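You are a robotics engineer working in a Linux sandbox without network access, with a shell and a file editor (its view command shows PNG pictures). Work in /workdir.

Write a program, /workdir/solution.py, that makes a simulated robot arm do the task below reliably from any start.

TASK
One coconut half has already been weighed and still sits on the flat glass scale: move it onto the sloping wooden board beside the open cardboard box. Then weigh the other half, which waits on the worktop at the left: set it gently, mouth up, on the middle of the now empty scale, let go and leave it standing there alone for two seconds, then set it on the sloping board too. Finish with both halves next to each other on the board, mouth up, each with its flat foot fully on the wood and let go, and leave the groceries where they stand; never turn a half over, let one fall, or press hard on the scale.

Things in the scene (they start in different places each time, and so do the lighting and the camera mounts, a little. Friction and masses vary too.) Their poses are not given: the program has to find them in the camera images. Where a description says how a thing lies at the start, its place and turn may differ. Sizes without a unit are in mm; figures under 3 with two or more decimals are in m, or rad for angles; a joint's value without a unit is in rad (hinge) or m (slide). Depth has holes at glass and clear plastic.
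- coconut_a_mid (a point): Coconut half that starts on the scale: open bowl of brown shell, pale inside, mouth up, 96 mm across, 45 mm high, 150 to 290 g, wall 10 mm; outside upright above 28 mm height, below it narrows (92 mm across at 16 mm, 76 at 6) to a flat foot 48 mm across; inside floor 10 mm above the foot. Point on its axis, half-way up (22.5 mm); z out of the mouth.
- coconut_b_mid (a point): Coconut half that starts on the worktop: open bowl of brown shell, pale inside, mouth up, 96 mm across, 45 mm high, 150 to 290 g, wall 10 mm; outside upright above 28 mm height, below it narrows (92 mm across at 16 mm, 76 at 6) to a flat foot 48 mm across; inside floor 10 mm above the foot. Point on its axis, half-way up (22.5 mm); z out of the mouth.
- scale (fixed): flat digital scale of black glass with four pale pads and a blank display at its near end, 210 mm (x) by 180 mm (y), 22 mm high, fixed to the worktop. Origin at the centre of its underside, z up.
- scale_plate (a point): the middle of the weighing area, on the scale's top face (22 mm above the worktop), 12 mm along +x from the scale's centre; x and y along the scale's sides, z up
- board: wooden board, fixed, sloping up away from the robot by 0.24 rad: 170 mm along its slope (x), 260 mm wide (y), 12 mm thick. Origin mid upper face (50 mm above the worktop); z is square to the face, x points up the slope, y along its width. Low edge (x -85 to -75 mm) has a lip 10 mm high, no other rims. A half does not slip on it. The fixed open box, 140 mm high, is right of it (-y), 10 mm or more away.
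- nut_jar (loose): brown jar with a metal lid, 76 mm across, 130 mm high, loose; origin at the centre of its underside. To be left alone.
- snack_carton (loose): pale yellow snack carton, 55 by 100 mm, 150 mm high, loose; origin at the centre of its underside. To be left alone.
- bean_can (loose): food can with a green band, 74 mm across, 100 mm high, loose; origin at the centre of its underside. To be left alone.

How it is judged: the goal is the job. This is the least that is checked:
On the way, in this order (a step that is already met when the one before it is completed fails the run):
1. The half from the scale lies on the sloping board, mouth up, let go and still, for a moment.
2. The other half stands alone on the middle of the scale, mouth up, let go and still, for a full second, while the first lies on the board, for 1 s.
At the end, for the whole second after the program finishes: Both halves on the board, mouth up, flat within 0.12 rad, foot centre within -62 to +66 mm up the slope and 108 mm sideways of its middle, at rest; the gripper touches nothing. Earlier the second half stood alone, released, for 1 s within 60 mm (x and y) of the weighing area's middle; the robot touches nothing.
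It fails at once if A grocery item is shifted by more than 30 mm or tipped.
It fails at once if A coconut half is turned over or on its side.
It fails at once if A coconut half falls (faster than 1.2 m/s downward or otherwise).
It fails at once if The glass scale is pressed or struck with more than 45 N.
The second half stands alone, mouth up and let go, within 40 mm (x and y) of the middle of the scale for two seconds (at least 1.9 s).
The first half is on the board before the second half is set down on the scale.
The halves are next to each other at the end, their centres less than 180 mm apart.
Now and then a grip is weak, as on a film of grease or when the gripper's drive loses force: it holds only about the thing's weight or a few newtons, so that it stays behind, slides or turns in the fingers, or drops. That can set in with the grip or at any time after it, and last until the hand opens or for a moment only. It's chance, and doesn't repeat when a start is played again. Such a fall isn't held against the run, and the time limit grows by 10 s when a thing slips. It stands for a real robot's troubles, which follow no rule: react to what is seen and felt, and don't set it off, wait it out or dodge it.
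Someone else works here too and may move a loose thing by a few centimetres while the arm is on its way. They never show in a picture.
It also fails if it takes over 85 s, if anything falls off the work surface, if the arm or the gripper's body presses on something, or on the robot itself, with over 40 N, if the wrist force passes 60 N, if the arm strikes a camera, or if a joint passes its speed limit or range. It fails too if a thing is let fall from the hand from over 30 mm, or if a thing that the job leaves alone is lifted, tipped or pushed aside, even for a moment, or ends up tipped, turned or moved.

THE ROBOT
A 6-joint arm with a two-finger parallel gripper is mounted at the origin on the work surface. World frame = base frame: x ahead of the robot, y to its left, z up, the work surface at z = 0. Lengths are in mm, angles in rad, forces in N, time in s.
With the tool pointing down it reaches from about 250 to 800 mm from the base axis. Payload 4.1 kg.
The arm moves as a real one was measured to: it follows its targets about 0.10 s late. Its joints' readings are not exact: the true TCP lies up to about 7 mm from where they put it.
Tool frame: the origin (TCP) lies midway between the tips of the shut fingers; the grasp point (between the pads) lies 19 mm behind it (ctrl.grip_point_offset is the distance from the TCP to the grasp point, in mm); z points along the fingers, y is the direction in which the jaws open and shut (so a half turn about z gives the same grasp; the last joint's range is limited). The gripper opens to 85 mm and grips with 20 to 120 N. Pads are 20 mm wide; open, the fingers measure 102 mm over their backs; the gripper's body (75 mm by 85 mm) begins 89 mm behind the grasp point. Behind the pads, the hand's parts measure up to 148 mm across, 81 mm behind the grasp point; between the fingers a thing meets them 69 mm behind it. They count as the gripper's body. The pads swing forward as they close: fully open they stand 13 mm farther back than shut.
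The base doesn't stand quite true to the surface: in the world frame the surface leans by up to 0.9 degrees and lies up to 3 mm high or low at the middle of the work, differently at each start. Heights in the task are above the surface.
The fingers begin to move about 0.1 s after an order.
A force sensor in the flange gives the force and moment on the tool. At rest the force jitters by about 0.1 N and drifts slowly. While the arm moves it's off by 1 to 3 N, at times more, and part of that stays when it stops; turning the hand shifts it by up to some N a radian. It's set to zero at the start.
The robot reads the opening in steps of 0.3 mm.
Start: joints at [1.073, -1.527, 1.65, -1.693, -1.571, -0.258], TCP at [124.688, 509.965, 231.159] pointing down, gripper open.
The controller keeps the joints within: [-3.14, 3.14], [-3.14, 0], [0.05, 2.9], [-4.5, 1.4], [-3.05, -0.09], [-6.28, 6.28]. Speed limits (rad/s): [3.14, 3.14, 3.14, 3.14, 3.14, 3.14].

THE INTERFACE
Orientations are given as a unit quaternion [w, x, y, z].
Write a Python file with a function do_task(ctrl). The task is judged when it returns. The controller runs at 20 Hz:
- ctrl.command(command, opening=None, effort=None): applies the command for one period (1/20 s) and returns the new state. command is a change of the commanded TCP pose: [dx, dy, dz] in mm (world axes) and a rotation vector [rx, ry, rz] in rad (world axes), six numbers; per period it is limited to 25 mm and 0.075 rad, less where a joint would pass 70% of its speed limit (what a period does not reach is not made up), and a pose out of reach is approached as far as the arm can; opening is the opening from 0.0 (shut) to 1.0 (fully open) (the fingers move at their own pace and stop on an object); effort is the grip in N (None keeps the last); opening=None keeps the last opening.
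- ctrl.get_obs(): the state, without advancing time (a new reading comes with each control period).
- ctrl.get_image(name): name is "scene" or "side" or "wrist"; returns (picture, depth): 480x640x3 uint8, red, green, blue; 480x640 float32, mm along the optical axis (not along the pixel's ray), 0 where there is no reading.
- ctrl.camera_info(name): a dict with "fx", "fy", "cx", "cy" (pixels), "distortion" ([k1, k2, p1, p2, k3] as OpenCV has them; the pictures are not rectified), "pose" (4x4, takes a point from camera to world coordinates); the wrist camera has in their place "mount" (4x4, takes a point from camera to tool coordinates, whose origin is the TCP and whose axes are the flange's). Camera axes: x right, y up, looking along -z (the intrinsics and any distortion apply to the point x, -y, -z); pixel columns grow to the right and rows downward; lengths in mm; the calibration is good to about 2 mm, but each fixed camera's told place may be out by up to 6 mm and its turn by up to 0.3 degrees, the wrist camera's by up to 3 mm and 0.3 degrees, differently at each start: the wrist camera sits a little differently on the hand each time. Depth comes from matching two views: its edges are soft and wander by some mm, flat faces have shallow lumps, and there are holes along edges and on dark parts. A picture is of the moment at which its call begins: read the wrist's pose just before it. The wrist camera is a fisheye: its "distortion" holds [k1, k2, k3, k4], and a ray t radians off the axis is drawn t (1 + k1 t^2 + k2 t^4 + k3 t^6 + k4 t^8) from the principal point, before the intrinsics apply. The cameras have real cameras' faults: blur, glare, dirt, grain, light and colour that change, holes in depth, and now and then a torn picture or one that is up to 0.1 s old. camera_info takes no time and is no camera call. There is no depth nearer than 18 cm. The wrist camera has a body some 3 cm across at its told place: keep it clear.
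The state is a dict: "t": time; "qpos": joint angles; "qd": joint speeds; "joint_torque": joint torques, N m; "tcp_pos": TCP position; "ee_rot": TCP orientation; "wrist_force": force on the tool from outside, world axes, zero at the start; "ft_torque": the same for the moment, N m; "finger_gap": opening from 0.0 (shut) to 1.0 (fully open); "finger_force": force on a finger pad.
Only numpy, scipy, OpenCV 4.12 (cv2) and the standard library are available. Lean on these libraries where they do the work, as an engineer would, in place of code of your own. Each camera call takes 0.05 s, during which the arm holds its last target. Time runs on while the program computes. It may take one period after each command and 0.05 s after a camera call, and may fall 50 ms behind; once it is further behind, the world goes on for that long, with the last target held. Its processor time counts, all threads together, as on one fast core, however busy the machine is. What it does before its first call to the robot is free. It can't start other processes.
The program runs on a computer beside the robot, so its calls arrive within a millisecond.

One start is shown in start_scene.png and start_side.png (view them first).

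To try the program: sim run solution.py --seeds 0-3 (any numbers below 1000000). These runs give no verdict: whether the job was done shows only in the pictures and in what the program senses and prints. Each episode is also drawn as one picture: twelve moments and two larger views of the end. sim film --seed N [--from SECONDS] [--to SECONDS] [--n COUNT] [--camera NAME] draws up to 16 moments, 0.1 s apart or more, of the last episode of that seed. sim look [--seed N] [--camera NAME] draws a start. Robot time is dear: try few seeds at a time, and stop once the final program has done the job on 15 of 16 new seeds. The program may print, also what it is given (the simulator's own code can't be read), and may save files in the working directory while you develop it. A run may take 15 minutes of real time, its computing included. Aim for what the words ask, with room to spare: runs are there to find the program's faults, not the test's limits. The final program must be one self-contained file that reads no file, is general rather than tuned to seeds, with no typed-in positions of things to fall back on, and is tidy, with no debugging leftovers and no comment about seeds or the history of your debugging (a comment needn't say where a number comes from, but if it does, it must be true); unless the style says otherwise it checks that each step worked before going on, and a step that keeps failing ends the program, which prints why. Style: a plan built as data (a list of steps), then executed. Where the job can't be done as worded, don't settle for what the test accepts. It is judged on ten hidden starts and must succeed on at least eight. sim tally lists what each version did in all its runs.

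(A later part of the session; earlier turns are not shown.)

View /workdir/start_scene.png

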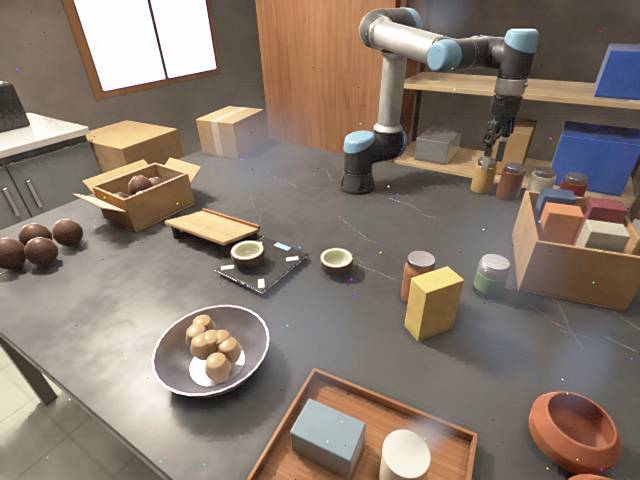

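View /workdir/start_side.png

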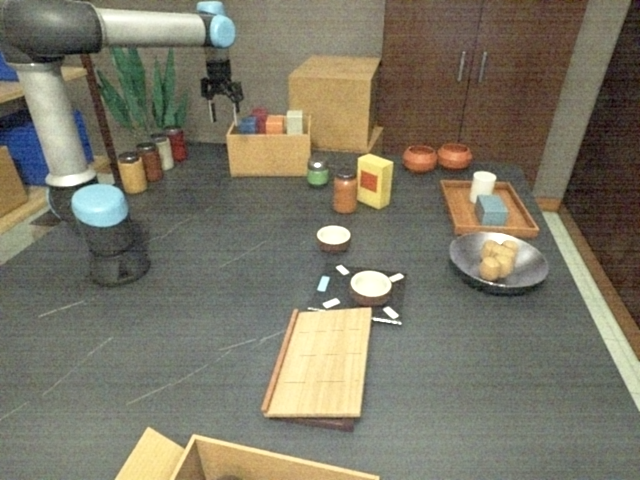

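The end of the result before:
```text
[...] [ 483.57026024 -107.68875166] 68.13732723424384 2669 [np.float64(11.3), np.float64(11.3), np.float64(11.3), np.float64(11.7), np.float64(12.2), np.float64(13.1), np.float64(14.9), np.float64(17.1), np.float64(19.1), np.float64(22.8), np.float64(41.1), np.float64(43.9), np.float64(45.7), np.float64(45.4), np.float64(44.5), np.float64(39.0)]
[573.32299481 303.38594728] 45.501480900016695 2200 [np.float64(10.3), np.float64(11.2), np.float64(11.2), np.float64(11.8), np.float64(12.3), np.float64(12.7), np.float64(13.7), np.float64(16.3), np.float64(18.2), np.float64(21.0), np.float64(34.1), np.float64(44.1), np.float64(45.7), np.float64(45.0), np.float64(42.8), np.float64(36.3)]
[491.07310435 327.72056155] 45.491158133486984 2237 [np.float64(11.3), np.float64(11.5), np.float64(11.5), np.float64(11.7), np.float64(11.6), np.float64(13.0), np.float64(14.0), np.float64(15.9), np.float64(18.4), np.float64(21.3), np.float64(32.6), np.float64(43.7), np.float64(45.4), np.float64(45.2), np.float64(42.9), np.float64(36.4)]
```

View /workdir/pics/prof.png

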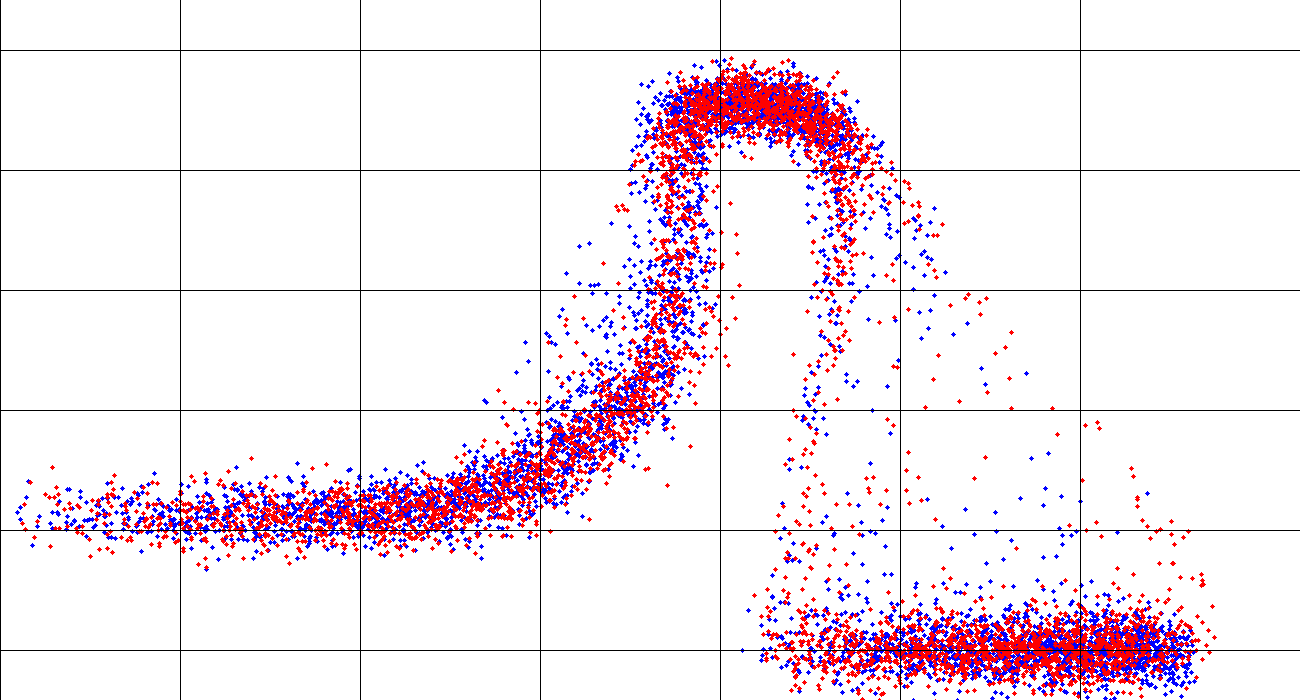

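```bash
cd /workdir; cat > solution.py <<'E'
"""Move one coconut half from the scale to the board, weigh the other, and put it beside the first.

The halves are wider than the jaws, so they are pinched by the rim. Everything is found in depth
pictures: roughly with the fixed cameras, then exactly with the wrist camera. Poses are 4x4 matrices
in the worktop frame (the base frame levelled to the measured surface); units are mm, rad, N and s.
A half's pose has its origin in the middle of the foot, z out of the mouth and x towards the pinch.
"""
from collections import namedtuple

import cv2
import numpy as np
from scipy import ndimage
from scipy.optimize import least_squares
from scipy.spatial.transform import Rotation

PLAN = [
    ("survey", {}),
    ("inspect_board", {}),
    ("transfer", {"half": "first", "place": "board"}),
    ("transfer", {"half": "second", "place": "scale"}),
    ("weigh", {"half": "second", "seconds": 2.0}),
    ("transfer", {"half": "second", "place": "board"}),
    ("check_pair", {}),
]

# The things.
HALF_HEIGHT, HALF_RADIUS, RIM_RADIUS, FOOT_RADIUS = 45.0, 48.0, 43.0, 24.0
UNDERSIDE = np.array([(0, 0), (24, 0), (38, 6), (46, 16), (48, 28)], float)  # (radius, height)
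SECTION = np.vstack([UNDERSIDE, [(48, 45), (38, 45), (38, 28), (36, 21), (30, 14), (22, 11), (0, 10)]])
SCALE_SIZE, SCALE_HEIGHT, PLATE_OFFSET = (210.0, 180.0), 22.0, 12.0
BOARD_SIZE, BOARD_HEIGHT, BOARD_SLOPE, LIP = (170.0, 260.0), 50.0, 0.24, 10.0
TALL = 90.0  # what stands higher than this is an obstacle rather than a place or a half

# The hand: half-widths along tool x and y by distance behind the TCP.
HAND_BACK = [0, 35, 45, 100, 160, 170]
HAND_X = [12, 12, 22, 40, 40, 90]
HAND_Y = [34, 36, 55, 74, 74, 50]
STROKE = 85.0

# How the job is done.
PERIOD = 0.05
TIME_LIMIT = 85.0
ATTEMPTS = 5
JAW_GAP, GRIP_FORCE, GRIP_DEPTH = 42.0, 60.0, 17.0
WALL_GAP = (7.0, 16.0)  # openings that mean the wall is between the pads
SLIP_GAP = 1.5  # change of the opening that means the half has moved in the fingers
CARRY_CLEARANCE = 18.0
HAND_CLEARANCE = 22.0
PAIR_SPACING = 114.0
LOOK_HEIGHT, LOOK_BACK, HOVER = 175.0, 35.0, 42.0
FREE_SPEED, CARRY_SPEED, ENTER_SPEED, TOUCH_SPEED = 400.0, 220.0, 45.0, 9.0
TOUCH_FORCE, BUMP_FORCE = 3.5, 9.0

# The height map covers the arm's reach ahead of its base.
CELL = 4.0
MAP_ORIGIN = np.array([180.0, -720.0])
MAP_SHAPE = (170, 330)

View = namedtuple("View", "points obstacles")


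class JobFailed(Exception):
    """The job can't go on."""


class Retry(Exception):
    """This attempt at a step did not work, but another may."""


# ---------------------------------------------------------------------------------------- geometry

def make_pose(position, rotation=None):
    pose = np.eye(4)
    pose[:3, 3] = position
    if rotation is not None:
        pose[:3, :3] = rotation
    return pose


def standing(position, normal=(0.0, 0.0, 1.0), azimuth=0.0):
    """The pose with z along the normal and x towards the azimuth."""
    z = np.asarray(normal, float) / np.linalg.norm(normal)
    y = np.cross(z, [np.cos(azimuth), np.sin(azimuth), 0.0])
    y /= np.linalg.norm(y)
    return make_pose(position, np.column_stack([np.cross(y, z), y, z]))


def azimuth_of(pose):
    return np.arctan2(pose[1, 0], pose[0, 0])


def shifted(pose, x=0.0, y=0.0, z=0.0):
    """The pose moved along its own axes."""
    return pose @ make_pose([x, y, z])


def raised(pose, height):
    return make_pose([0.0, 0.0, height]) @ pose


def apply(pose, points):
    return points @ pose[:3, :3].T + pose[:3, 3]


def local(pose, points):
    return (points - pose[:3, 3]) @ pose[:3, :3]


def distance(a, b):
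    return np.linalg.norm(a[:3, 3] - b[:3, 3])


def tilt_between(a, b):
    return np.arccos(np.clip(a[:3, 2] @ b[:3, 2], -1.0, 1.0))


def turn_between(a, b):
    return Rotation.from_matrix(b[:3, :3] @ a[:3, :3].T).as_rotvec()


def blend(a, b, share):
    turn = Rotation.from_rotvec(share * turn_between(a, b)).as_matrix()
    return make_pose(a[:3, 3] + share * (b[:3, 3] - a[:3, 3]), turn @ a[:3, :3])


def eased(length, speed, angle=0.0):
    """Shares of a move, one per period, that start and stop softly and peak at the given speed."""
    duration = max(np.pi / 2 * length / speed, np.sqrt(length / 300.0), 1.5 * angle, 2 * PERIOD)
    count = int(np.ceil(duration / PERIOD))
    return (1 - np.cos(np.pi * np.arange(1, count + 1) / count)) / 2


# The tool in the frame of a half that it holds: pointing down, jaws across the wall.
PINCH = make_pose([RIM_RADIUS, 0.0, HALF_HEIGHT - GRIP_DEPTH], [[0, 1, 0], [1, 0, 0], [0, 0, -1]])


def hand_gaps(tool, points):
    """Distance of each point from the hand."""
    x, y, z = local(tool, points).T
    out = [np.abs(x) - np.interp(-z, HAND_BACK, HAND_X), np.abs(y) - np.interp(-z, HAND_BACK, HAND_Y), z]
    return np.linalg.norm(np.maximum(out, 0.0), axis=0)


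def face_points(pose, size):
    x, y = np.meshgrid(*(np.linspace(-side / 2, side / 2, int(side / 7)) for side in size))
    return apply(pose, np.column_stack([x.ravel(), y.ravel(), np.zeros(x.size)]))


def rim_points(half):
    angle = np.linspace(0, 2 * np.pi, 40, endpoint=False)
    ring = np.column_stack([np.cos(angle), np.sin(angle), np.ones_like(angle)])
    return apply(half, ring * [HALF_RADIUS, HALF_RADIUS, HALF_HEIGHT])


# -------------------------------------------------------------------------------------- perception

def fit_plane(points, tolerances):
    """Coefficients of z = a x + b y + c, dropping outliers with ever tighter tolerances."""
    design = np.column_stack([points[:, :2], np.ones(len(points))])
    keep = np.ones(len(points), bool)
    for tolerance in tolerances:
        if keep.sum() < 100:
            raise Retry("too few depth readings on a flat face")
        plane = np.linalg.lstsq(design[keep], points[keep, 2], rcond=None)[0]
        keep = np.abs(design @ plane - points[:, 2]) < tolerance
    return plane


def worktop_pose(points):
    """The worktop frame in the base frame, as these points show it."""
    near = points[np.abs(points[:, 2]) < 18.0][::7]
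    a, b, c = fit_plane(near, (10, 6, 4, 4, 3))
    return standing([0.0, 0.0, c], [-a, -b, 1.0])


def cell_of(points):
    return np.floor((points[:, :2] - MAP_ORIGIN) / CELL).astype(int)


def on_map(points):
    corner = MAP_ORIGIN + CELL * np.array(MAP_SHAPE)
    x, y, z = points.T
    return (x > MAP_ORIGIN[0]) & (x < corner[0]) & (y > MAP_ORIGIN[1]) & (y < corner[1]) & (z < 200) & (z > -30)


def cell_centre(cell):
    return MAP_ORIGIN + CELL * (np.asarray(cell) + 0.5)


def height_map(points):
    """Greatest height in each cell, NaN where nothing is seen."""
    points = points[on_map(points)]
    heights = np.full(MAP_SHAPE, -np.inf)
    np.maximum.at(heights, tuple(cell_of(points).T), points[:, 2])
    return np.where(np.isinf(heights), np.nan, heights).astype(np.float32)


def masked_mean(heights, kernel):
    """Mean of the seen cells under the kernel, and the share of its cells that are seen."""
    kernel = (kernel / kernel.sum()).astype(np.float32)
    total, seen = (cv2.filter2D(layer, -1, kernel, borderType=cv2.BORDER_CONSTANT)
                   for layer in (np.nan_to_num(heights), np.isfinite(heights).astype(np.float32)))
    return total / np.maximum(seen, 1e-3), seen


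class Camera:
    def __init__(self, ctrl, name):
        self.ctrl, self.name = ctrl, name
        info = ctrl.camera_info(name)
        matrix = np.array([[info["fx"], 0, info["cx"]], [0, info["fy"], info["cy"]], [0, 0, 1.0]])
        pixels = np.dstack(np.meshgrid(np.arange(640.0), np.arange(480.0))).reshape(-1, 1, 2)
        undistort = cv2.fisheye.undistortPoints if "mount" in info else cv2.undistortPoints
        x, y = undistort(pixels, matrix, np.asarray(info["distortion"], float)).reshape(-1, 2).T
        self.rays = np.column_stack([x, -y, -np.ones_like(x)])
        self.usable = np.hypot(x, y) < 1.5
        self.pose = np.asarray(info["mount" if "mount" in info else "pose"], float)

    def view(self, carrier=np.eye(4)):
        """One depth picture as a View in the worktop frame, and that frame's pose in the base frame."""
        depth = self.ctrl.get_image(self.name)[1]
        valid = self.usable & (depth.ravel() > 0)
        # Readings on soft depth edges hang in the air and must not count as obstacles.
        solid = cv2.morphologyEx(depth, cv2.MORPH_GRADIENT, np.ones((3, 3))).ravel()[valid] < 20.0
        points = apply(carrier @ self.pose, self.rays[valid] * depth.reshape(-1, 1)[valid])
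        inside = on_map(points)
        worktop = worktop_pose(points[inside])
        points = local(worktop, points[inside])
        obstacles = points[solid[inside] & (points[:, 2] > TALL)]
        first = np.unique(np.floor(obstacles / 6.0) @ [1e6, 1e3, 1.0], return_index=True)[1]
        return View(points, obstacles[first]), worktop


def match_rectangle(votes, size, yaws):
    """Centre and yaw of the rectangle that holds most votes, and their mean inside it."""
    reach = int(np.hypot(*size) / 2 / CELL) + 2
    x, y = np.mgrid[-reach:reach + 1, -reach:reach + 1] * CELL
    best = None
    for yaw in yaws:
        along, across = x * np.cos(yaw) + y * np.sin(yaw), y * np.cos(yaw) - x * np.sin(yaw)
        kernel = (np.clip((size[0] / 2 - np.abs(along)) / CELL + 0.5, 0, 1)
                  * np.clip((size[1] / 2 - np.abs(across)) / CELL + 0.5, 0, 1))
        score = cv2.filter2D(votes.astype(np.float32), -1, kernel / kernel.sum(), borderType=cv2.BORDER_CONSTANT)
        _, peak, _, (column, row) = cv2.minMaxLoc(score)
        if best is None or peak > best[2]:
            best = cell_centre((row, column)), yaw, peak
    return best


def find_scale(points):
    """Pose of the middle of the scale's top face."""
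    heights = height_map(points)
    votes = 1.0 * (np.abs(heights - SCALE_HEIGHT) < 6.0) - (heights < 10.0)
    centre, yaw, score = match_rectangle(votes, SCALE_SIZE, np.arange(-0.8, 0.81, 0.04))
    if score < 0.2:
        raise Retry("the scale is not seen")
    return standing([*centre, SCALE_HEIGHT], azimuth=yaw)


def find_board(points):
    """Pose of the middle of the board's upper face."""
    heights = height_map(points)
    smooth, seen = masked_mean(heights, np.ones((5, 5)))
    rise_x, rise_y = np.gradient(smooth, CELL)
    sloping = ((np.abs(np.hypot(rise_x, rise_y) - np.tan(BOARD_SLOPE)) < 0.1) & (rise_x > 0.1)
               & (np.abs(smooth - BOARD_HEIGHT) < 25.0) & (seen > 0.3))
    labels, count = ndimage.label(ndimage.binary_opening(sloping, iterations=2))
    if count == 0:
        raise Retry("the board is not seen")
    face = labels == 1 + np.argmax(np.bincount(labels.ravel())[1:])
    points = points[on_map(points)]
    a, b, c = fit_plane(points[face[tuple(cell_of(points).T)]], (8, 5, 4))
    x, y = cell_centre(np.indices(MAP_SHAPE).transpose(1, 2, 0)).transpose(2, 0, 1)
    above = heights - (a * x + b * y + c)
    votes = 1.0 * ((above > -6.0) & (above < LIP + 5.0) & (heights > 25.0)) - (heights < 12.0)
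    outline = (BOARD_SIZE[0] * np.cos(BOARD_SLOPE), BOARD_SIZE[1])
    centre, yaw, score = match_rectangle(votes, outline, np.arctan2(b, a) + np.arange(-0.06, 0.061, 0.02))
    board = standing([*centre, a * centre[0] + b * centre[1] + c], [-a, -b, 1.0], yaw)
    if score < 0.3 or abs(np.arctan(np.hypot(a, b)) - BOARD_SLOPE) > 0.04 or abs(board[2, 3] - BOARD_HEIGHT) > 6:
        raise Retry("no face has the board's size and slope")
    return board


def shell_distance(points):
    """Distance of points, given in a half's frame, from its surface."""
    offset = np.column_stack([np.hypot(points[:, 0], points[:, 1]), points[:, 2]])[:, None] - SECTION[:-1]
    edges = np.diff(SECTION, axis=0)
    share = np.clip((offset * edges).sum(2) / (edges ** 2).sum(1), 0, 1)
    return np.linalg.norm(offset - share[..., None] * edges, axis=2).min(1)


def fit_half(points, guess):
    """Fit a half's surface to the points near the guess; None if they don't show one."""
    points = points[np.linalg.norm(points[:, :2] - guess[:2, 3], axis=1) < 90.0]
    half = guess
    for margin in (14.0, 6.0):
        inner = local(half, points)
        near = points[(np.hypot(inner[:, 0], inner[:, 1]) < HALF_RADIUS + margin)
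                      & (inner[:, 2] > 7.0) & (inner[:, 2] < HALF_HEIGHT + 2 * margin)]
        if len(near) < 120:
            return None
        near = near[np.linspace(0, len(near) - 1, min(len(near), 450)).astype(int)]
        mouth = shifted(half, z=HALF_HEIGHT)

        def moved(change):
            step = make_pose(change[:3], Rotation.from_rotvec([*change[3:] / RIM_RADIUS, 0.0]).as_matrix())
            return shifted(mouth @ step, z=-HALF_HEIGHT)

        fit = least_squares(lambda change: shell_distance(local(moved(change), near)), np.zeros(5),
                            loss="cauchy", f_scale=margin / 3, max_nfev=15, ftol=1e-3)
        half = moved(fit.x)
    inner = local(half, near)
    rim = inner[(fit.fun < 4.0) & (inner[:, 2] > HALF_HEIGHT - 8.0)]
    sectors = len(np.unique(np.floor(np.arctan2(rim[:, 1], rim[:, 0]) / (np.pi / 6))))
    if np.mean(fit.fun < 4.0) < 0.6 or sectors < 5 or half[2, 2] < 0.7:
        return None
    return standing(half[:3, 3], half[:3, 2])


def find_halves(points, limit):
    """Poses of up to `limit` halves, the clearest first: rings higher than their inside and surroundings."""
    heights = height_map(points)
    radius = np.hypot(*np.mgrid[-17:18, -17:18]) * CELL
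    ring, seen = masked_mean(heights, np.abs(radius - RIM_RADIUS) < 5.0)
    inside = masked_mean(heights, radius < 28.0)[0]
    around = masked_mean(np.minimum(heights, TALL), np.abs(radius - 60.0) < 6.0)[0]
    score = np.minimum(ring - inside, ring - around) * ((ring < 125.0) & (seen > 0.3))
    peaks = np.argwhere((score == ndimage.maximum_filter(score, 15)) & (score > 8.0))
    halves = []
    for cell in sorted(map(tuple, peaks), key=lambda cell: -score[cell])[:limit + 3]:
        half = fit_half(points, standing([*cell_centre(cell), ring[cell] + 3.0 - HALF_HEIGHT]))
        if half is not None and all(distance(half, other) > 60.0 for other in halves):
            halves.append(half)
        if len(halves) == limit:
            break
    return halves


# ------------------------------------------------------------------------------------------ motion

class Arm:
    """Moves the tool between poses given in the worktop frame."""

    def __init__(self, ctrl):
        self.ctrl = ctrl
        self.state = ctrl.get_obs()
        self.worktop = np.eye(4)
        self.target = self.measured()

    def measured(self):
        """The tool's pose in the base frame."""
        rotation = Rotation.from_quat(np.roll(self.state["ee_rot"], -1))
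        return make_pose(self.state["tcp_pos"], rotation.as_matrix())

    @property
    def tool(self):
        return np.linalg.inv(self.worktop) @ self.target

    @property
    def gap(self):
        return STROKE * self.state["finger_gap"]

    @property
    def force(self):
        return np.array(self.state["wrist_force"])

    @property
    def time(self):
        return self.ctrl.get_obs()["t"]

    def step(self, pose):
        target = self.worktop @ pose
        self.state = self.ctrl.command([*(target[:3, 3] - self.target[:3, 3]), *turn_between(self.target, target)])
        self.target = target

    def wait(self, seconds):
        """Hold still; returns the mean force over that time."""
        forces = []
        for _ in range(max(1, round(seconds / PERIOD))):
            self.state = self.ctrl.command(np.zeros(6))
            forces.append(self.force)
        return np.mean(forces, axis=0)

    def halt(self):
        """Stop where the arm is rather than at the target that it lags behind."""
        self.step(np.linalg.inv(self.worktop) @ self.measured())

    def follow(self, poses, stop=lambda: False):
        """Go through the poses, one per period; False if `stop` cut that short."""
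        for pose in poses:
            self.step(pose)
            if stop():
                self.halt()
                return False
        return True

    def move(self, goal, speed=FREE_SPEED, stop=lambda: False):
        start = self.tool
        shares = eased(distance(start, goal), speed, np.linalg.norm(turn_between(start, goal)))
        return self.follow((blend(start, goal, share) for share in shares), stop)

    def creep(self, goal, speed, stop):
        """Move at a steady speed, and keep watching until the arm has caught up."""
        start = self.tool
        count = int(distance(start, goal) / (speed * PERIOD)) + 1
        shares = np.minimum(np.arange(1, count + 4) / count, 1.0)
        return self.follow((blend(start, goal, share) for share in shares), stop)

    def travel(self, goal):
        """A move through free space, ending at rest."""
        before = self.force
        if not self.move(goal, stop=lambda: np.linalg.norm(self.force - before) > 2 * BUMP_FORCE):
            raise JobFailed("the hand met something on its way")
        self.wait(0.3)
        if distance(self.measured(), self.target) > 3.0:
            self.target = self.measured()
            raise Retry("the arm did not reach its goal")

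    def set_jaws(self, gap):
        self.state = self.ctrl.command(np.zeros(6), opening=gap / STROKE, effort=GRIP_FORCE)

    def jaws_at_rest(self):
        """Wait for the fingers to stop; returns the opening."""
        self.wait(0.15)
        gaps = []
        while len(gaps) < 40 and (len(gaps) < 4 or np.ptp(gaps[-4:]) > 0.4):
            self.wait(PERIOD)
            gaps.append(self.gap)
        return self.gap


# --------------------------------------------------------------------------------------------- job

def attempt(what, action, count=ATTEMPTS):
    """Run the action until it no longer asks for a retry."""
    for _ in range(count):
        try:
            return action()
        except Retry as trouble:
            reason = str(trouble)
            print(f"  {what}: {reason}")
    raise JobFailed(f"{what} failed {count} times; the last time {reason}")


class Job:
    def __init__(self, ctrl):
        self.fixed_cameras = [Camera(ctrl, name) for name in ("scene", "side")]
        self.wrist = Camera(ctrl, "wrist")
        self.arm = Arm(ctrl)
        self.scale = self.board = None
        self.halves = {}
        self.obstacles = self.nearby = np.empty((0, 3))
        self.released_at = None

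    # Seeing.

    def fixed_view(self):
        views = [camera.view()[0] for camera in self.fixed_cameras]
        return View(*map(np.vstack, zip(*views)))

    def wrist_view(self):
        self.arm.state = self.arm.ctrl.get_obs()
        tool = self.arm.measured()
        view, worktop = self.wrist.view(tool)
        tool = np.linalg.inv(worktop) @ tool
        return View(*(points[hand_gaps(tool, points) > 4.0] for points in view)), worktop

    def look_from_above(self, pose, back=LOOK_BACK):
        """Bring the wrist camera over the pose, clear of the fingers' shadow."""
        tool = shifted(standing(pose[:3, 3]) @ PINCH, x=-back)
        tool[2, 3] = pose[2, 3] + LOOK_HEIGHT
        self.arm.travel(tool)

    def other_half(self, half):
        return next(pose for name, pose in self.halves.items() if name != half)

    def pick_out(self, half, candidates):
        """The candidate that is this half: nearest to its last place, and not the other half."""
        last, other = self.halves[half], self.other_half(half)
        candidates = [pose for pose in candidates if distance(pose, other) > min(distance(pose, last), 60.0)]
        return min(candidates, key=lambda pose: distance(pose, last), default=None)

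    def measure(self, half):
        """Update the half's pose once two wrist pictures agree on it; False if they don't."""
        previous = None
        for _ in range(4):
            view, worktop = self.wrist_view()
            near = view.points[np.linalg.norm(view.points[:, :2] - self.halves[half][:2, 3], axis=1) < 150.0]
            pose = fit_half(near, self.halves[half] if previous is None else previous)
            if pose is None:
                pose = self.pick_out(half, find_halves(near, 2))
            if pose is not None and previous is not None and distance(pose, previous) < 2.5:
                self.halves[half] = blend(previous, pose, 0.5)
                self.arm.worktop = worktop
                self.nearby = view.obstacles
                return True
            previous = pose
        return False

    def locate(self, half):
        """Look at the half from above; if it isn't there, ask the fixed cameras where to look next."""
        self.look_from_above(self.halves[half])
        if not self.measure(half):
            pose = self.pick_out(half, find_halves(self.fixed_view().points, 2))
            if pose is not None:
                self.halves[half] = pose
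            raise Retry("the half is not seen mouth up where it should be")

    def solids(self, half):
        """Points on everything but this half that it and the hand must keep clear of."""
        lip = face_points(shifted(self.board, x=(LIP - BOARD_SIZE[0]) / 2, z=LIP), (2 * LIP, BOARD_SIZE[1]))
        things = np.vstack([self.obstacles, self.nearby])
        for pose in self.halves.values():
            things = things[np.linalg.norm(things - shifted(pose, z=HALF_HEIGHT)[:3, 3], axis=1) > HALF_RADIUS + 10]
        return np.vstack([face_points(self.scale, SCALE_SIZE), face_points(self.board, BOARD_SIZE), lip,
                          rim_points(self.other_half(half)), things])

    # Choosing.

    def with_free_pinch(self, half, pose, preferred=0.0):
        """The pose turned about its axis so that the hand has room at the pinch."""
        solids = self.solids(half)
        solids = solids[np.linalg.norm(solids[:, :2] - pose[:2, 3], axis=1) < 250.0]
        options = []
        for azimuth in np.radians(np.arange(-105, 76, 15)):
            option = standing(pose[:3, 3], pose[:3, 2], azimuth)
            room = min(hand_gaps(option @ PINCH, solids).min(initial=np.inf), HAND_CLEARANCE)
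            options.append((room - abs(azimuth - preferred), room, option))
        _, room, option = max(options, key=lambda entry: entry[0])
        if room < 4.0:
            raise Retry("there is no room for the hand at the rim")
        return option

    def on_board(self, pose, margin=0.0):
        x, y, z = local(self.board, pose[:3, 3])
        return (-62.0 + margin < x < BOARD_SIZE[0] / 2 - FOOT_RADIUS - margin and abs(z) < 6.0
                and abs(y) < BOARD_SIZE[1] / 2 - FOOT_RADIUS - margin and tilt_between(pose, self.board) < 0.09)

    def is_placed(self, half, place):
        pose = self.halves[half]
        if place == "board":
            other = self.other_half(half)
            return self.on_board(pose, 8.0) and (not self.on_board(other) or distance(pose, other) < 160.0)
        x, y, z = local(self.scale, pose[:3, 3])
        return max(abs(x - PLATE_OFFSET), abs(y)) < 18.0 and abs(z) < 6.0 and tilt_between(pose, self.scale) < 0.09

    def spot(self, half, place):
        """Where the half is to stand. The first goes to the board's far side, so none is carried over it."""
        if place == "scale":
            return shifted(self.scale, x=PLATE_OFFSET)
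        other = self.other_half(half)
        if not self.on_board(other):
            return shifted(self.board, y=-PAIR_SPACING / 2)
        taken = local(self.board, other[:3, 3])[1]
        side = 1.0 if taken < 0.0 else -1.0
        limit = BOARD_SIZE[1] / 2 - FOOT_RADIUS - 10.0
        sideways = np.clip(taken + side * PAIR_SPACING, -limit, limit)
        if abs(sideways - taken) < 2 * HALF_RADIUS + 3.0:
            raise JobFailed("the half on the board leaves no room beside it")
        return shifted(self.board, y=sideways)

    def route(self, half, start, goal):
        """Poses of the carried half, a few mm apart, kept as low as the things beneath allow."""
        way = goal[:2, 3] - start[:2, 3]
        length = np.linalg.norm(way)
        shares = np.linspace(0, 1, int(length / 8) + 2)
        solids = self.solids(half)
        along = (solids[:, :2] - start[:2, 3]) @ way / max(length, 1.0)
        aside = np.linalg.norm(solids[:, :2] - start[:2, 3] - np.outer(along, way) / max(length, 1.0), axis=1)
        # A neighbour at either end is only left or approached, never passed over.
        neighbour = (((along < 0) & (solids[:, 2] > start[2, 3] + 25.0))
                     | ((along > length) & (solids[:, 2] > goal[2, 3] + 25.0)))
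        solids = solids[~neighbour & (aside < 160.0)]
        poses = [blend(start, goal, share) for share in shares]
        heights = []
        for pose in poses:
            pose[2, 3] = 0.0
            x, y, z = local(pose, solids).T
            radius = np.hypot(x, y) - 6.0
            under = (z - np.interp(radius, *UNDERSIDE.T))[radius < HALF_RADIUS] / pose[2, 2]
            height = max(under.max(initial=0.0), HALF_RADIUS * np.linalg.norm(pose[:2, 2]) / 2) + CARRY_CLEARANCE
            while hand_gaps(raised(pose, height) @ PINCH, solids).min(initial=np.inf) < 4.0:
                height += 10.0
            heights.append(height)
        ramps = np.array(heights) - 0.5 * length * np.abs(shares[:, None] - shares)
        heights = np.maximum(heights, ndimage.gaussian_filter1d(ramps.max(1), 1.0, mode="nearest"))
        return [raised(pose, height) for pose, height in zip(poses, heights)]

    def rest_below(self, half, pose):
        """Where the carried half would stand if lowered from this pose; None above an edge or a thing."""
        rest = standing([*pose[:2, 3], 0.0])
        for face, size, margin in ((self.scale, SCALE_SIZE, FOOT_RADIUS + 6.0), (self.board, BOARD_SIZE, 55.0)):
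            foot = np.append(pose[:2, 3], face[2, 3] - (pose[:2, 3] - face[:2, 3]) @ face[:2, 2] / face[2, 2])
            if np.all(np.abs(local(face, foot)[:2]) < np.array(size) / 2 - margin):
                rest = make_pose(foot, face[:3, :3])
        x, y, z = local(rest, self.solids(half)).T
        if np.any((np.hypot(x, y) < HALF_RADIUS + 6.0) & (z > 3.0)):
            return None
        return standing(rest[:3, 3], rest[:3, 2], azimuth_of(pose))

    # Handling.

    def pick(self, half):
        """Pinch the half's rim; returns the pose in which it is held."""
        arm = self.arm
        for _ in range(4):
            pose = self.with_free_pinch(half, self.halves[half])
            arm.travel(shifted(pose, z=HOVER) @ PINCH)
            if not self.measure(half):
                arm.move(raised(arm.tool, LOOK_HEIGHT / 2))
                raise Retry("the half is lost from sight")
            if distance(self.halves[half], pose) < 5.0:
                break
        else:
            raise Retry("the half does not stay in one place")
        before = arm.wait(0.1)
        if not arm.creep(pose @ PINCH, ENTER_SPEED, lambda: np.linalg.norm(arm.force - before) > 1.5 * TOUCH_FORCE):
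            self.withdraw()
            raise Retry("a finger met something on its way to the rim")
        arm.set_jaws(0.0)
        gap = arm.jaws_at_rest()
        if not WALL_GAP[0] < gap < WALL_GAP[1]:
            self.let_go()
            raise Retry(f"the jaws stopped at {gap:.1f} mm, which is not the wall")
        return pose

    def carry(self, half, start, goal):
        """Take the held half to just above the goal. If it slips, put it down and ask for a retry."""
        arm = self.arm
        grip, before = arm.gap, arm.force

        def trouble():
            return abs(arm.gap - grip) > SLIP_GAP or np.linalg.norm(arm.force - before) > 1.5 * BUMP_FORCE

        route = self.route(half, start, goal)
        if arm.move(route[0] @ PINCH, CARRY_SPEED / 4, trouble) and arm.creep(arm.tool, TOUCH_SPEED, trouble):
            if self.run_along(route, trouble) and arm.creep(arm.tool, TOUCH_SPEED, trouble):
                return
        arm.wait(0.15)
        held = arm.tool @ np.linalg.inv(PINCH)
        here = int(np.argmin([distance(pose, held) for pose in route]))
        if arm.gap > WALL_GAP[0]:
            rests = ((index, self.rest_below(half, route[index]))
                     for index in np.argsort(np.abs(np.arange(len(route)) - here)))
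            there, rest = next((entry for entry in rests if entry[1] is not None), (0, start))
            stride = 1 if there > here else -1
            self.run_along([held] + [route[index] for index in range(here + stride, there + stride, stride)],
                           lambda: arm.gap < WALL_GAP[0])
            self.set_down(half, rest)
            raise Retry("the half slipped in the fingers or met something, and was put down")
        self.note_drop(half)

    def run_along(self, route, stop):
        if len(route) < 2:
            return True
        marks = np.cumsum([0.0] + [distance(a, b) + 1e-6 for a, b in zip(route, route[1:])])
        shares = eased(marks[-1], CARRY_SPEED, np.linalg.norm(turn_between(route[0], route[-1])))
        places = np.minimum(np.interp(shares * marks[-1], marks, np.arange(len(route))), len(route) - 1 - 1e-9)
        return self.arm.follow((blend(route[int(at)], route[int(at) + 1], at % 1) @ PINCH for at in places), stop)

    def note_drop(self, half):
        """The fingers are empty: expect the half below them, back off and ask for a retry."""
        held = self.arm.tool @ np.linalg.inv(PINCH)
        self.halves[half] = standing([*held[:2, 3], max(held[2, 3] - CARRY_CLEARANCE, 0.0)])
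        self.withdraw()
        self.arm.set_jaws(JAW_GAP)
        raise Retry("the half slipped out of the fingers")

    def set_down(self, half, goal):
        """Lower the held half until it is felt to stand, and let go."""
        arm = self.arm
        before = arm.wait(0.15)

        def touched():
            return (arm.force - before) @ goal[:3, 2] > TOUCH_FORCE

        def stop():
            return touched() or arm.gap < WALL_GAP[0]

        if arm.move(shifted(goal, z=7.0) @ PINCH, 3 * TOUCH_SPEED, stop):
            arm.creep(shifted(goal, z=-6.0) @ PINCH, TOUCH_SPEED, stop)
        if arm.gap < WALL_GAP[0]:
            self.note_drop(half)
        self.halves[half] = goal
        self.let_go()

    def let_go(self):
        self.arm.set_jaws(JAW_GAP)
        if self.arm.jaws_at_rest() < JAW_GAP - 8.0:
            raise JobFailed("the jaws do not open")
        self.withdraw()
        self.released_at = self.arm.time

    def withdraw(self):
        self.arm.move(shifted(self.arm.tool, z=-HOVER - 10.0), FREE_SPEED / 3)

    # The steps of the plan.

    def survey(self):
        """Find everything roughly with the fixed cameras."""
        def once():
            view = self.fixed_view()
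            self.scale, self.board = find_scale(view.points), find_board(view.points)
            halves = sorted(find_halves(view.points, 2), key=lambda pose: distance(pose, self.scale))
            if len(halves) < 2 or halves[0][2, 3] < SCALE_HEIGHT / 2 or halves[1][2, 3] > SCALE_HEIGHT / 2:
                raise Retry("no half on the scale with another on the worktop is seen")
            self.halves = dict(zip(("first", "second"), halves))
            self.obstacles = view.obstacles

        self.arm.set_jaws(JAW_GAP)
        attempt("survey", once)

    def inspect_board(self):
        """Measure the board with the wrist camera."""
        def once():
            self.look_from_above(raised(self.board, 40.0), back=100.0)
            board = find_board(self.wrist_view()[0].points)
            if distance(board, self.board) > 25.0:
                raise Retry("the cameras disagree about the board")
            self.board = board

        attempt("inspecting the board", once)

    def transfer(self, half, place):
        """Bring the half to the place and see that it stands there."""
        def once():
            self.locate(half)
            if self.is_placed(half, place):
                return
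            spot = self.spot(half, place)
            start = self.pick(half)
            goal = self.with_free_pinch(half, spot)
            self.carry(half, start, goal)
            self.set_down(half, goal)
            self.locate(half)
            if not self.is_placed(half, place):
                raise Retry(f"the half does not stand where it should on the {place}")

        attempt(f"{half} half to the {place}", once)

    def weigh(self, half, seconds):
        """Leave the half alone on the scale, and see that it is still there afterwards."""
        def once():
            self.arm.wait(self.released_at + seconds + 0.2 - self.arm.time)
            if not (self.measure(half) and self.is_placed(half, "scale")):
                self.transfer(half, "scale")
                raise Retry("the half did not stay on the middle of the scale")

        attempt("weighing", once, 3)

    def check_pair(self):
        """See that both halves stand side by side on the board, and put back one that doesn't."""
        def once():
            self.look_from_above(self.board, back=90.0)
            for half in self.halves:
                if not (self.measure(half) and self.is_placed(half, "board")):
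                    self.transfer(half, "board")
                    raise Retry(f"the {half} half had to be seen to again")

        attempt("final check", once, 3)
        for half, pose in self.halves.items():
            x, y, _ = local(self.board, pose[:3, 3])
            print(f"  {half} half: {x:+.0f} mm up the slope, {y:+.0f} mm sideways, "
                  f"tilted {tilt_between(pose, self.board):.2f} rad")


def do_task(ctrl):
    job = Job(ctrl)
    try:
        for step, arguments in PLAN:
            print(f"{job.arm.time:5.1f} s: {step}", *arguments.values())
            getattr(job, step)(**arguments)
    except JobFailed as failure:
        print(f"{job.arm.time:5.1f} s: stopped, because {failure}")
    else:
        print(f"{job.arm.time:5.1f} s: done")
E
cat > off.py <<'E'
import pickle,glob,time,sys,numpy as np
import solution as S
np.set_printoptions(precision=2,suppress=True,linewidth=200)
class C:
    def __init__(s,D): s.D=D
    def camera_info(s,n): return s.D['info_'+n]
    def get_image(s,n): return s.im
def sh(p): return np.r_[p[:3,3],p[:2,2],S.azimuth_of(p)]
for f in sorted(glob.glob('data/p_*')):
    D=pickle.load(open(f,'rb')); c=C(D); t=time.process_time(); cams={n:S.Camera(c,n) for n in('scene','side','wrist')}; print('init',time.process_time()-t)
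    t=time.process_time();V=[]
    for n in('scene','side'): c.im=D[n][0]; V.append(cams[n].view()[0])
    P=np.vstack([v.points for v in V]); t1=time.process_time()
    print('scale',sh(S.find_scale(P)),'board',sh(S.find_board(P))); t2=time.process_time()
    print([sh(h) for h in S.find_halves(P,2)],t1-t,t2-t1,time.process_time()-t2)
    for v in D['views']:
        o=v[0]; T=S.make_pose(o['tcp_pos'],S.Rotation.from_quat(np.roll(o['ee_rot'],-1)).as_matrix()); c.im=v[1]
        t=time.process_time();W=cams['wrist'].view(T)[0];t1=time.process_time()
        print('  w',[sh(h) for h in S.find_halves(W.points,2)],t1-t,time.process_time()-t1)
        for fn in(S.find_scale,S.find_board):
            try: print('     ',fn.__name__,sh(fn(W.points)))
            except S.Retry as e: pass
E
python3 off.py
```

```text
init 0.10991375100000011
scale [518.    78.    22.     0.     0.    -0.24] board [ 598.   -294.     49.8    -0.24   -0.01    0.05]
[array([ 537.93, -523.16,   79.91,    0.17,   -0.24,    0.04]), array([ 448.05, -523.38,   63.52,   -0.58,    0.02,    0.02])] 0.11438175900000003 0.4859151610000001 0.14754107299999997
  w [array([491.13, 328.89,   0.25,  -0.  ,  -0.01,  -0.  ])] 0.008735947999999993 0.26707021099999984
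  w [array([491.22, 329.18,   0.4 ,   0.01,  -0.  ,   0.  ]), array([554.78, 113.07,  22.5 ,  -0.  ,   0.  ,   0.  ])] 0.008798527000000167 0.20338557800000023
      find_scale [518.    74.    22.     0.     0.    -0.24]
  w [array([555.25, 112.29,  22.5 ,  -0.01,  -0.01,  -0.  ]), array([491.94, 327.92,   0.66,  -0.  ,   0.01,   0.  ])] 0.008998547000000023 0.1284779789999999
      find_scale [518.    74.    22.     0.     0.    -0.24]
  w [array([555.8 , 111.95,  22.58,  -0.01,   0.  ,   0.  ]), array([ 559.  , -441.85,    5.31,   -0.08,    0.18,    0.01])] 0.009436378999999828 0.14166387200000008
      find_scale [518.    74.    22.     0.     0.    -0.24]
      find_board [ 598.   -298.     49.63   -0.24   -0.01    0.04]
init 0.10794633800000009
scale [526.    78.    22.     0.     0.    -0.28] board [ 494.   -326.     50.01   -0.23    0.02   -0.08]
[array([584.8 , 434.85,  85.64,  -0.03,   0.01,   0.  ]), array([ 786.89, -617.84,   63.98,    0.37,    0.14,   -0.06])] 0.1314037950000002 0.47930063099999964 0.12448447900000037
  w [array([592.66, 440.95,  96.48,  -0.22,  -0.07,  -0.02])] 0.010641041000000406 0.2723716999999999
  w [array([582.17,  49.38,  22.59,   0.01,   0.  ,  -0.  ]), array([553.02, 267.62,   0.4 ,  -0.  ,  -0.01,  -0.  ])] 0.03066715999999925 0.2313174370000004
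      find_scale [530.    82.    22.     0.     0.    -0.28]
  w [array([582.25,  48.5 ,  22.42,  -0.01,  -0.01,  -0.  ]), array([553.36, 267.2 ,   0.87,  -0.  ,  -0.  ,  -0.  ])] 0.019750436000000704 0.14343384599999975
      find_scale [530.    82.    22.     0.     0.    -0.28]
  w [array([581.72,  48.3 ,  22.22,   0.01,   0.01,  -0.  ]), array([ 543.84, -422.43,   16.58,   -0.23,    0.01,    0.  ])] 0.00858802599999997 0.17648071800000054
      find_scale [526.    82.    22.     0.     0.    -0.28]
      find_board [ 498.   -326.     49.55   -0.24    0.02   -0.09]
init 0.08734386800000049
scale [510.   -78.    22.     0.     0.     0.28] board [ 554.   -402.     49.77   -0.24    0.     -0.03]
[array([ 566.28, -574.67,   53.48,   -0.05,    0.67,    0.03])] 0.09694954599999939 0.48953333499999996 0.18204253000000037
  w [] 0.00552229999999998 0.1717578900000003
  w [array([573.7 , 303.36,   0.37,   0.  ,   0.01,  -0.  ])] 0.020885460999999772 0.2949926440000006
      find_scale [510.   -74.    22.     0.     0.     0.28]
  w [array([ 484.44, -109.05,   22.58,    0.  ,    0.01,   -0.  ]), array([573.16, 303.78,   0.48,   0.  ,  -0.  ,   0.  ])] 0.017929572999999976 0.13063856300000065
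      find_scale [510.   -78.    22.     0.     0.     0.28]
  w [array([ 483.84, -109.46,   22.38,    0.  ,    0.  ,   -0.  ]), array([ 528.29, -436.54,    6.12,   -0.18,    0.18,    0.03])] 0.010464610999999735 0.16956161600000108
      find_scale [510.   -78.    22.     0.     0.     0.28]
      find_board [ 554.   -402.     49.3    -0.24   -0.      0.  ]
```

```bash
cd /workdir; python3 - <<'E'
s=open('solution.py').read()
a=s.index("    inner = local(half, near)\n    rim ="); b=s.index("# ------------------------------------------------------------------------------------------ motion")
s=s[:a]+'''    return standing(half[:3, 3], half[:3, 2]) if looks_like_half(local(half, points)) and half[2, 2] > 0.7 else None


def looks_like_half(points):
    """Whether points, in a half's frame, show its rim and its hollow, and nothing solid around or in it."""
    radius, height = np.hypot(points[:, 0], points[:, 1]), points[:, 2]
    upper = height > HALF_HEIGHT - 8.0
    rim = upper & (height < HALF_HEIGHT + 6.0) & (np.abs(radius - RIM_RADIUS) < 7.0)
    sectors = np.bincount((np.arctan2(points[rim, 1], points[rim, 0]) // (np.pi / 6)).astype(int) + 6)
    hollow = shell_distance(points[radius < 34.0]) < 6.0
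    return ((sectors >= 3).sum() >= 5 and rim.sum() > 0.7 * (upper & (radius < 58.0)).sum()
            and len(hollow) >= 15 and hollow.mean() > 0.6)


def find_halves(points, limit):
    """Poses of up to `limit` halves, the clearest first: level rings above their inside and surroundings."""
    heights = height_map(points)
    radius = np.hypot(*np.mgrid[-17:18, -17:18]) * CELL
    ring, inside, around = np.abs(radius - RIM_RADIUS) < 4.0, radius < 28.0, np.abs(radius - 60.0) < 6.0

    def share(cells, kernel):
        return cv2.filter2D(cells.astype(np.float32), -1, kernel / kernel.sum(), borderType=cv2.BORDER_CONSTANT)

    levels = np.arange(HALF_HEIGHT, 120.0, 7.5)
    scores = np.array([share(np.abs(heights - level) < 10.0, ring) - share(heights > level - 15.0, inside)
                       - share(heights > level - 12.0, around) for level in levels])
    score = scores.max(0)
    peaks = np.argwhere((score == ndimage.maximum_filter(score, 15)) & (score > 0.2))
    halves = []
    for row, column in sorted(peaks, key=lambda cell: -score[tuple(cell)])[:limit + 2]:
        centre = cell_centre((row, column))
        on_ring = np.abs(np.linalg.norm(points[:, :2] - centre, axis=1) - RIM_RADIUS) < 5.0
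        on_ring &= np.abs(points[:, 2] - levels[scores[:, row, column].argmax()]) < 15.0
        half = fit_half(points, standing([*centre, np.median(points[on_ring, 2]) - HALF_HEIGHT]))
        if half is not None and all(distance(half, other) > 60.0 for other in halves):
            halves.append(half)
        if len(halves) == limit:
            break
    return halves


'''+s[b:]
s=s.replace("np.arange(-0.8, 0.81, 0.04)","np.arange(-0.8, 0.81, 0.08)")
open('solution.py','w').write(s)
E
python3 off.py | grep -v find_
```

```text
init 0.11243351700000004
scale [518.    78.    22.     0.     0.    -0.24] board [ 598.   -294.     49.8    -0.24   -0.01    0.05]
[array([551.75, 117.49,  22.62,   0.01,  -0.04,   0.  ]), array([486.79, 332.47,   0.29,   0.06,  -0.02,   0.  ])] 0.32518840699999996 0.30164869400000005 0.16461355599999994
  w [array([491.11, 328.89,   0.24,  -0.  ,  -0.01,  -0.  ])] 0.012783995999999798 0.202045778
  w [array([491.44, 328.99,   0.46,   0.01,   0.  ,  -0.  ]), array([554.3 , 112.93,  22.69,   0.  ,   0.01,  -0.  ])] 0.011906654000000128 0.21777448799999988
  w [array([555.25, 112.29,  22.5 ,  -0.01,  -0.01,  -0.  ]), array([491.78, 328.01,   0.58,   0.  ,   0.  ,  -0.  ])] 0.011471461999999821 0.22949321300000003
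  w [array([555.75, 112.08,  22.6 ,  -0.01,  -0.  ,  -0.  ])] 0.011879553999999626 0.20889572000000012
init 0.11376708100000021
scale [526.    82.    22.     0.     0.    -0.32] board [ 494.   -326.     50.01   -0.23    0.02   -0.08]
[array([549.63, 266.43,   0.02,   0.03,  -0.01,   0.  ]), array([576.08,  45.35,  24.52,   0.05,   0.04,  -0.  ])] 0.21476546099999982 0.3987371150000003 0.1641089249999994
  w [] 0.015128659000000155 0.16453637499999996
  w [array([582.18,  49.37,  22.59,   0.01,   0.  ,  -0.  ]), array([553.03, 267.43,   0.34,  -0.  ,  -0.01,  -0.  ])] 0.009670228000000058 0.2281393129999998
  w [array([582.42,  48.75,  22.46,  -0.01,  -0.02,  -0.  ]), array([553.36, 267.21,   0.87,  -0.  ,  -0.  ,  -0.  ])] 0.00974225800000017 0.20875116300000052
  w [array([581.71,  48.3 ,  22.22,   0.01,   0.01,  -0.  ])] 0.014470729000000127 0.21034052399999936
init 0.10512109500000033
scale [510.   -78.    22.     0.     0.     0.32] board [ 554.   -402.     49.77   -0.24    0.     -0.03]
[array([ 486.36, -109.77,   22.43,   -0.01,   -0.03,   -0.  ]), array([578.48, 300.98,   0.09,  -0.01,  -0.01,  -0.  ])] 0.18355215100000066 0.4176616709999994 0.16031643800000062
  w [] 0.0064641219999996835 0.1717092100000004
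  w [array([573.47, 303.65,   0.37,   0.  ,   0.01,  -0.  ])] 0.00896434700000004 0.21184895599999987
  w [array([ 484.56, -108.67,   22.46,    0.  ,    0.01,   -0.  ]), array([573.37, 303.7 ,   0.51,   0.  ,  -0.  ,   0.  ])] 0.009404997999999942 0.2597672150000001
  w [array([ 483.72, -109.48,   22.3 ,    0.  ,    0.  ,   -0.  ])] 0.00882267700000039 0.20379435999999984
```

```bash
cd /workdir; mkdir -p logs; cat > mkdev.py <<'E'
import sys
tail='''

_real_do_task = do_task
def do_task(ctrl):
    import pickle, os, time
    np.set_printoptions(precision=2, suppress=True, linewidth=200)
    LOG=[]; IM=[]; tag=['']
    class W:
        def __getattr__(s,n): return getattr(ctrl,n)
        def command(s,c,opening=None,effort=None):
            o=ctrl.command(c,opening,effort); LOG.append((tag[0],np.array(c),opening,o)); return o
    def wrap(name):
        f=getattr(Job,name)
        def g(self,*a,**k):
            old=tag[0]; tag[0]=name; t=self.arm.time; n=len(LOG)
            try: return f(self,*a,**k)
            finally:
                tag[0]=old
                if name=='measure':
                    p=self.halves[a[0]]; print(f'     {t:.1f}+{self.arm.time-t:.1f} measure',a[0],p[:3,3],p[:2,2])
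                if name in('pick','carry','set_down'):
                    F=np.array([l[3]['wrist_force'] for l in LOG[n:]]+[[0,0,0]])
                    print(f'     {t:.1f}+{self.arm.time-t:.1f} {name} gap {self.arm.gap:.1f} az {azimuth_of(self.arm.tool@np.linalg.inv(PINCH)):.2f} maxF {np.abs(F).max(0)}')
                    IM.append((name,ctrl.get_obs(),ctrl.get_image('wrist'))) if SAVE else None
                if name=='let_go': pass
        setattr(Job,name,g)
    for n in ('measure','pick','carry','set_down','let_go','locate'): wrap(n)
    INJECT
    try: _real_do_task(W())
    finally:
        fn=f'logs/l_{time.time():.0f}_{os.getpid()}.pkl'; print(fn); pickle.dump((LOG,IM),open(fn,'wb'))
'''
inj=open(sys.argv[2]).read().replace('\n','\n    ') if len(sys.argv)>2 else 'pass'
open('dev.py','w').write(open('solution.py').read()+f'\nSAVE={sys.argv[1]}\n'+tail.replace('INJECT',inj))
E
python3 mkdev.py 1; sim run dev.py --seeds 0-1
```

```text
seed 0: ran (56.57 s, 0.32 s of it while the program computed)
  peaks (forces smoothed over 0.04 s; joint_speed as a share of its limit): {'wrist_N': 8.13, 'joint_speed': 0.43}
  printed:
      0.1 s: survey
      0.5 s: inspect_board
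      4.9 s: transfer first board
         7.0+0.1 measure first [583.57  49.56  22.3 ] [0. 0.]
         8.0+0.1 measure first [584.26  49.89  22.37] [-0.  0.]
         7.1+4.0 pick gap 42.0 az -0.00 maxF [ 5.27  1.15 10.89]
      first half to the board: the jaws stopped at 6.4 mm, which is not the wall
         12.0+0.1 measure first [586.31  48.52  22.36] [-0. -0.]
         13.1+0.1 measure first [587.18  48.74  22.36] [0. 0.]
         12.1+4.0 pick gap 42.0 az -0.00 maxF [ 5.    1.73 10.31]
      first half to the board: the jaws stopped at 7.0 mm, which is not the wall
         17.0+0.1 measure first [589.07  47.21  22.28] [-0.  0.]
         18.1+0.1 measure first [589.92  47.65  22.36] [-0. -0.]
         17.1+2.8 pick gap 7.3 az 0.00 maxF [ 5.79  2.19 11.13]
         19.9+4.2 carry gap 7.3 az 0.01 maxF [4.77 2.33 7.12]
         24.2+2.8 set_down gap 42.0 az 0.01 maxF [2.73 1.17 3.27]
         27.9+0.1 measure first [ 481.89 -383.32   47.01] [-0.23  0.02]
     28.0 s: transfer second scale
         30.9+0.1 measure second [554.54 268.61   0.34] [0. 0.]
         32.0+0.1 measure second [555.54 269.02   0.36] [-0. -0.]
         31.0+4.0 pick gap 42.0 az -0.00 maxF [3.32 1.51 7.88]
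      second half to the scale: the jaws stopped at 6.4 mm, which is not the wall
         36.0+0.1 measure second [557.81 265.97   0.36] [-0.    0.01]
         37.0+0.1 measure second [558.52 266.33   0.36] [-0.  0.]
         36.1+4.0 pick gap 42.0 az 0.00 maxF [3.6  1.38 9.  ]
      second half to the scale: the jaws stopped at 5.8 mm, which is not the wall
         41.0+0.1 measure second [561.17 263.79   0.44] [-0. -0.]
         42.1+0.1 measure second [561.83 264.2    0.41] [-0. -0.]
         41.1+4.0 pick gap 42.0 az -0.00 maxF [4.39 1.37 7.9 ]
      second half to the scale: the jaws stopped at 5.8 mm, which is not the wall
         46.1+0.1 measure second [564.49 262.38   0.4 ] [-0.  0.]
         47.1+0.1 measure second [565.12 262.81   0.35] [0. 0.]
         46.2+4.0 pick gap 42.0 az 0.00 maxF [2.91 1.5  7.14]
      second half to the scale: the jaws stopped at 6.1 mm, which is not the wall
         51.1+0.1 measure second [567.62 261.32   0.45] [0. 0.]
         52.2+0.1 measure second [568.43 261.14   0.43] [-0.    0.01]
         51.2+4.0 pick gap 42.0 az -0.00 maxF [3.02 1.   7.48]
      second half to the scale: the jaws stopped at 6.4 mm, which is not the wall
     55.3 s: stopped, because second half to the scale failed 5 times; the last time the jaws stopped at 6.4 mm, which is not the wall
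    logs/l_1799213966_5801.pkl
seed 1: ran (44.43 s, 0.38 s of it while the program computed)
  peaks (forces smoothed over 0.04 s; joint_speed as a share of its limit): {'wrist_N': 9.27, 'joint_speed': 0.55}
  printed:
      0.1 s: survey
      0.4 s: inspect_board
      5.2 s: transfer first board
         6.9+0.1 measure first [ 485.83 -108.61   22.39] [-0. -0.]
         8.0+0.1 measure first [ 485.79 -108.35   22.44] [0. 0.]
         7.0+2.8 pick gap 7.6 az -0.00 maxF [ 2.43  5.58 11.75]
         9.8+3.6 carry gap 7.0 az 0.00 maxF [2.77 4.67 8.29]
         13.5+1.0 set_down gap 7.0 az 0.00 maxF [0.76 1.68 2.83]
      first half to the board: the half slipped out of the fingers
         15.3+0.2 measure first [ 507.23 -473.7    38.41] [-0.24  0.  ]
     15.5 s: transfer second scale
         18.9+0.1 measure second [574.68 304.27   0.4 ] [-0.  0.]
         19.9+0.1 measure second [574.6  304.85   0.45] [-0.  0.]
         19.0+3.9 pick gap 42.0 az 0.00 maxF [2.03 2.87 9.82]
      second half to the scale: the jaws stopped at 5.8 mm, which is not the wall
         23.9+0.1 measure second [575.98 302.76   0.43] [-0.  0.]
         24.9+0.1 measure second [575.94 303.32   0.42] [ 0. -0.]
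         24.0+4.0 pick gap 42.0 az 0.00 maxF [2.23 2.01 7.86]
      second half to the scale: the jaws stopped at 5.8 mm, which is not the wall
         28.9+0.1 measure second [576.93 301.61   0.42] [0. 0.]
         30.0+0.1 measure second [577.22 302.39   0.39] [-0. -0.]
         29.0+4.0 pick gap 42.0 az -0.00 maxF [2.15 2.7  8.13]
      second half to the scale: the jaws stopped at 6.1 mm, which is not the wall
         34.0+0.1 measure second [578.1  300.92   0.38] [ 0. -0.]
         35.0+0.1 measure second [578.25 301.28   0.43] [-0. -0.]
         34.1+4.0 pick gap 42.0 az 0.00 maxF [2.11 1.89 8.47]
      second half to the scale: the jaws stopped at 6.4 mm, which is not the wall
         39.0+0.1 measure second [579.21 299.95   0.4 ] [ 0. -0.]
         40.1+0.1 measure second [579.42 300.46   0.46] [-0.  0.]
         39.1+4.0 pick gap 42.0 az 0.00 maxF [2.24 2.65 8.99]
      second half to the scale: the jaws stopped at 6.7 mm, which is not the wall
     43.1 s: stopped, because second half to the scale failed 5 times; the last time the jaws stopped at 6.7 mm, which is not the wall
    logs/l_1799213964_5802.pkl
seed 0 drawn, picture: /workdir/pics/film_5_0.png
seed 1 drawn, picture: /workdir/pics/film_5_1.png
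2 run
```

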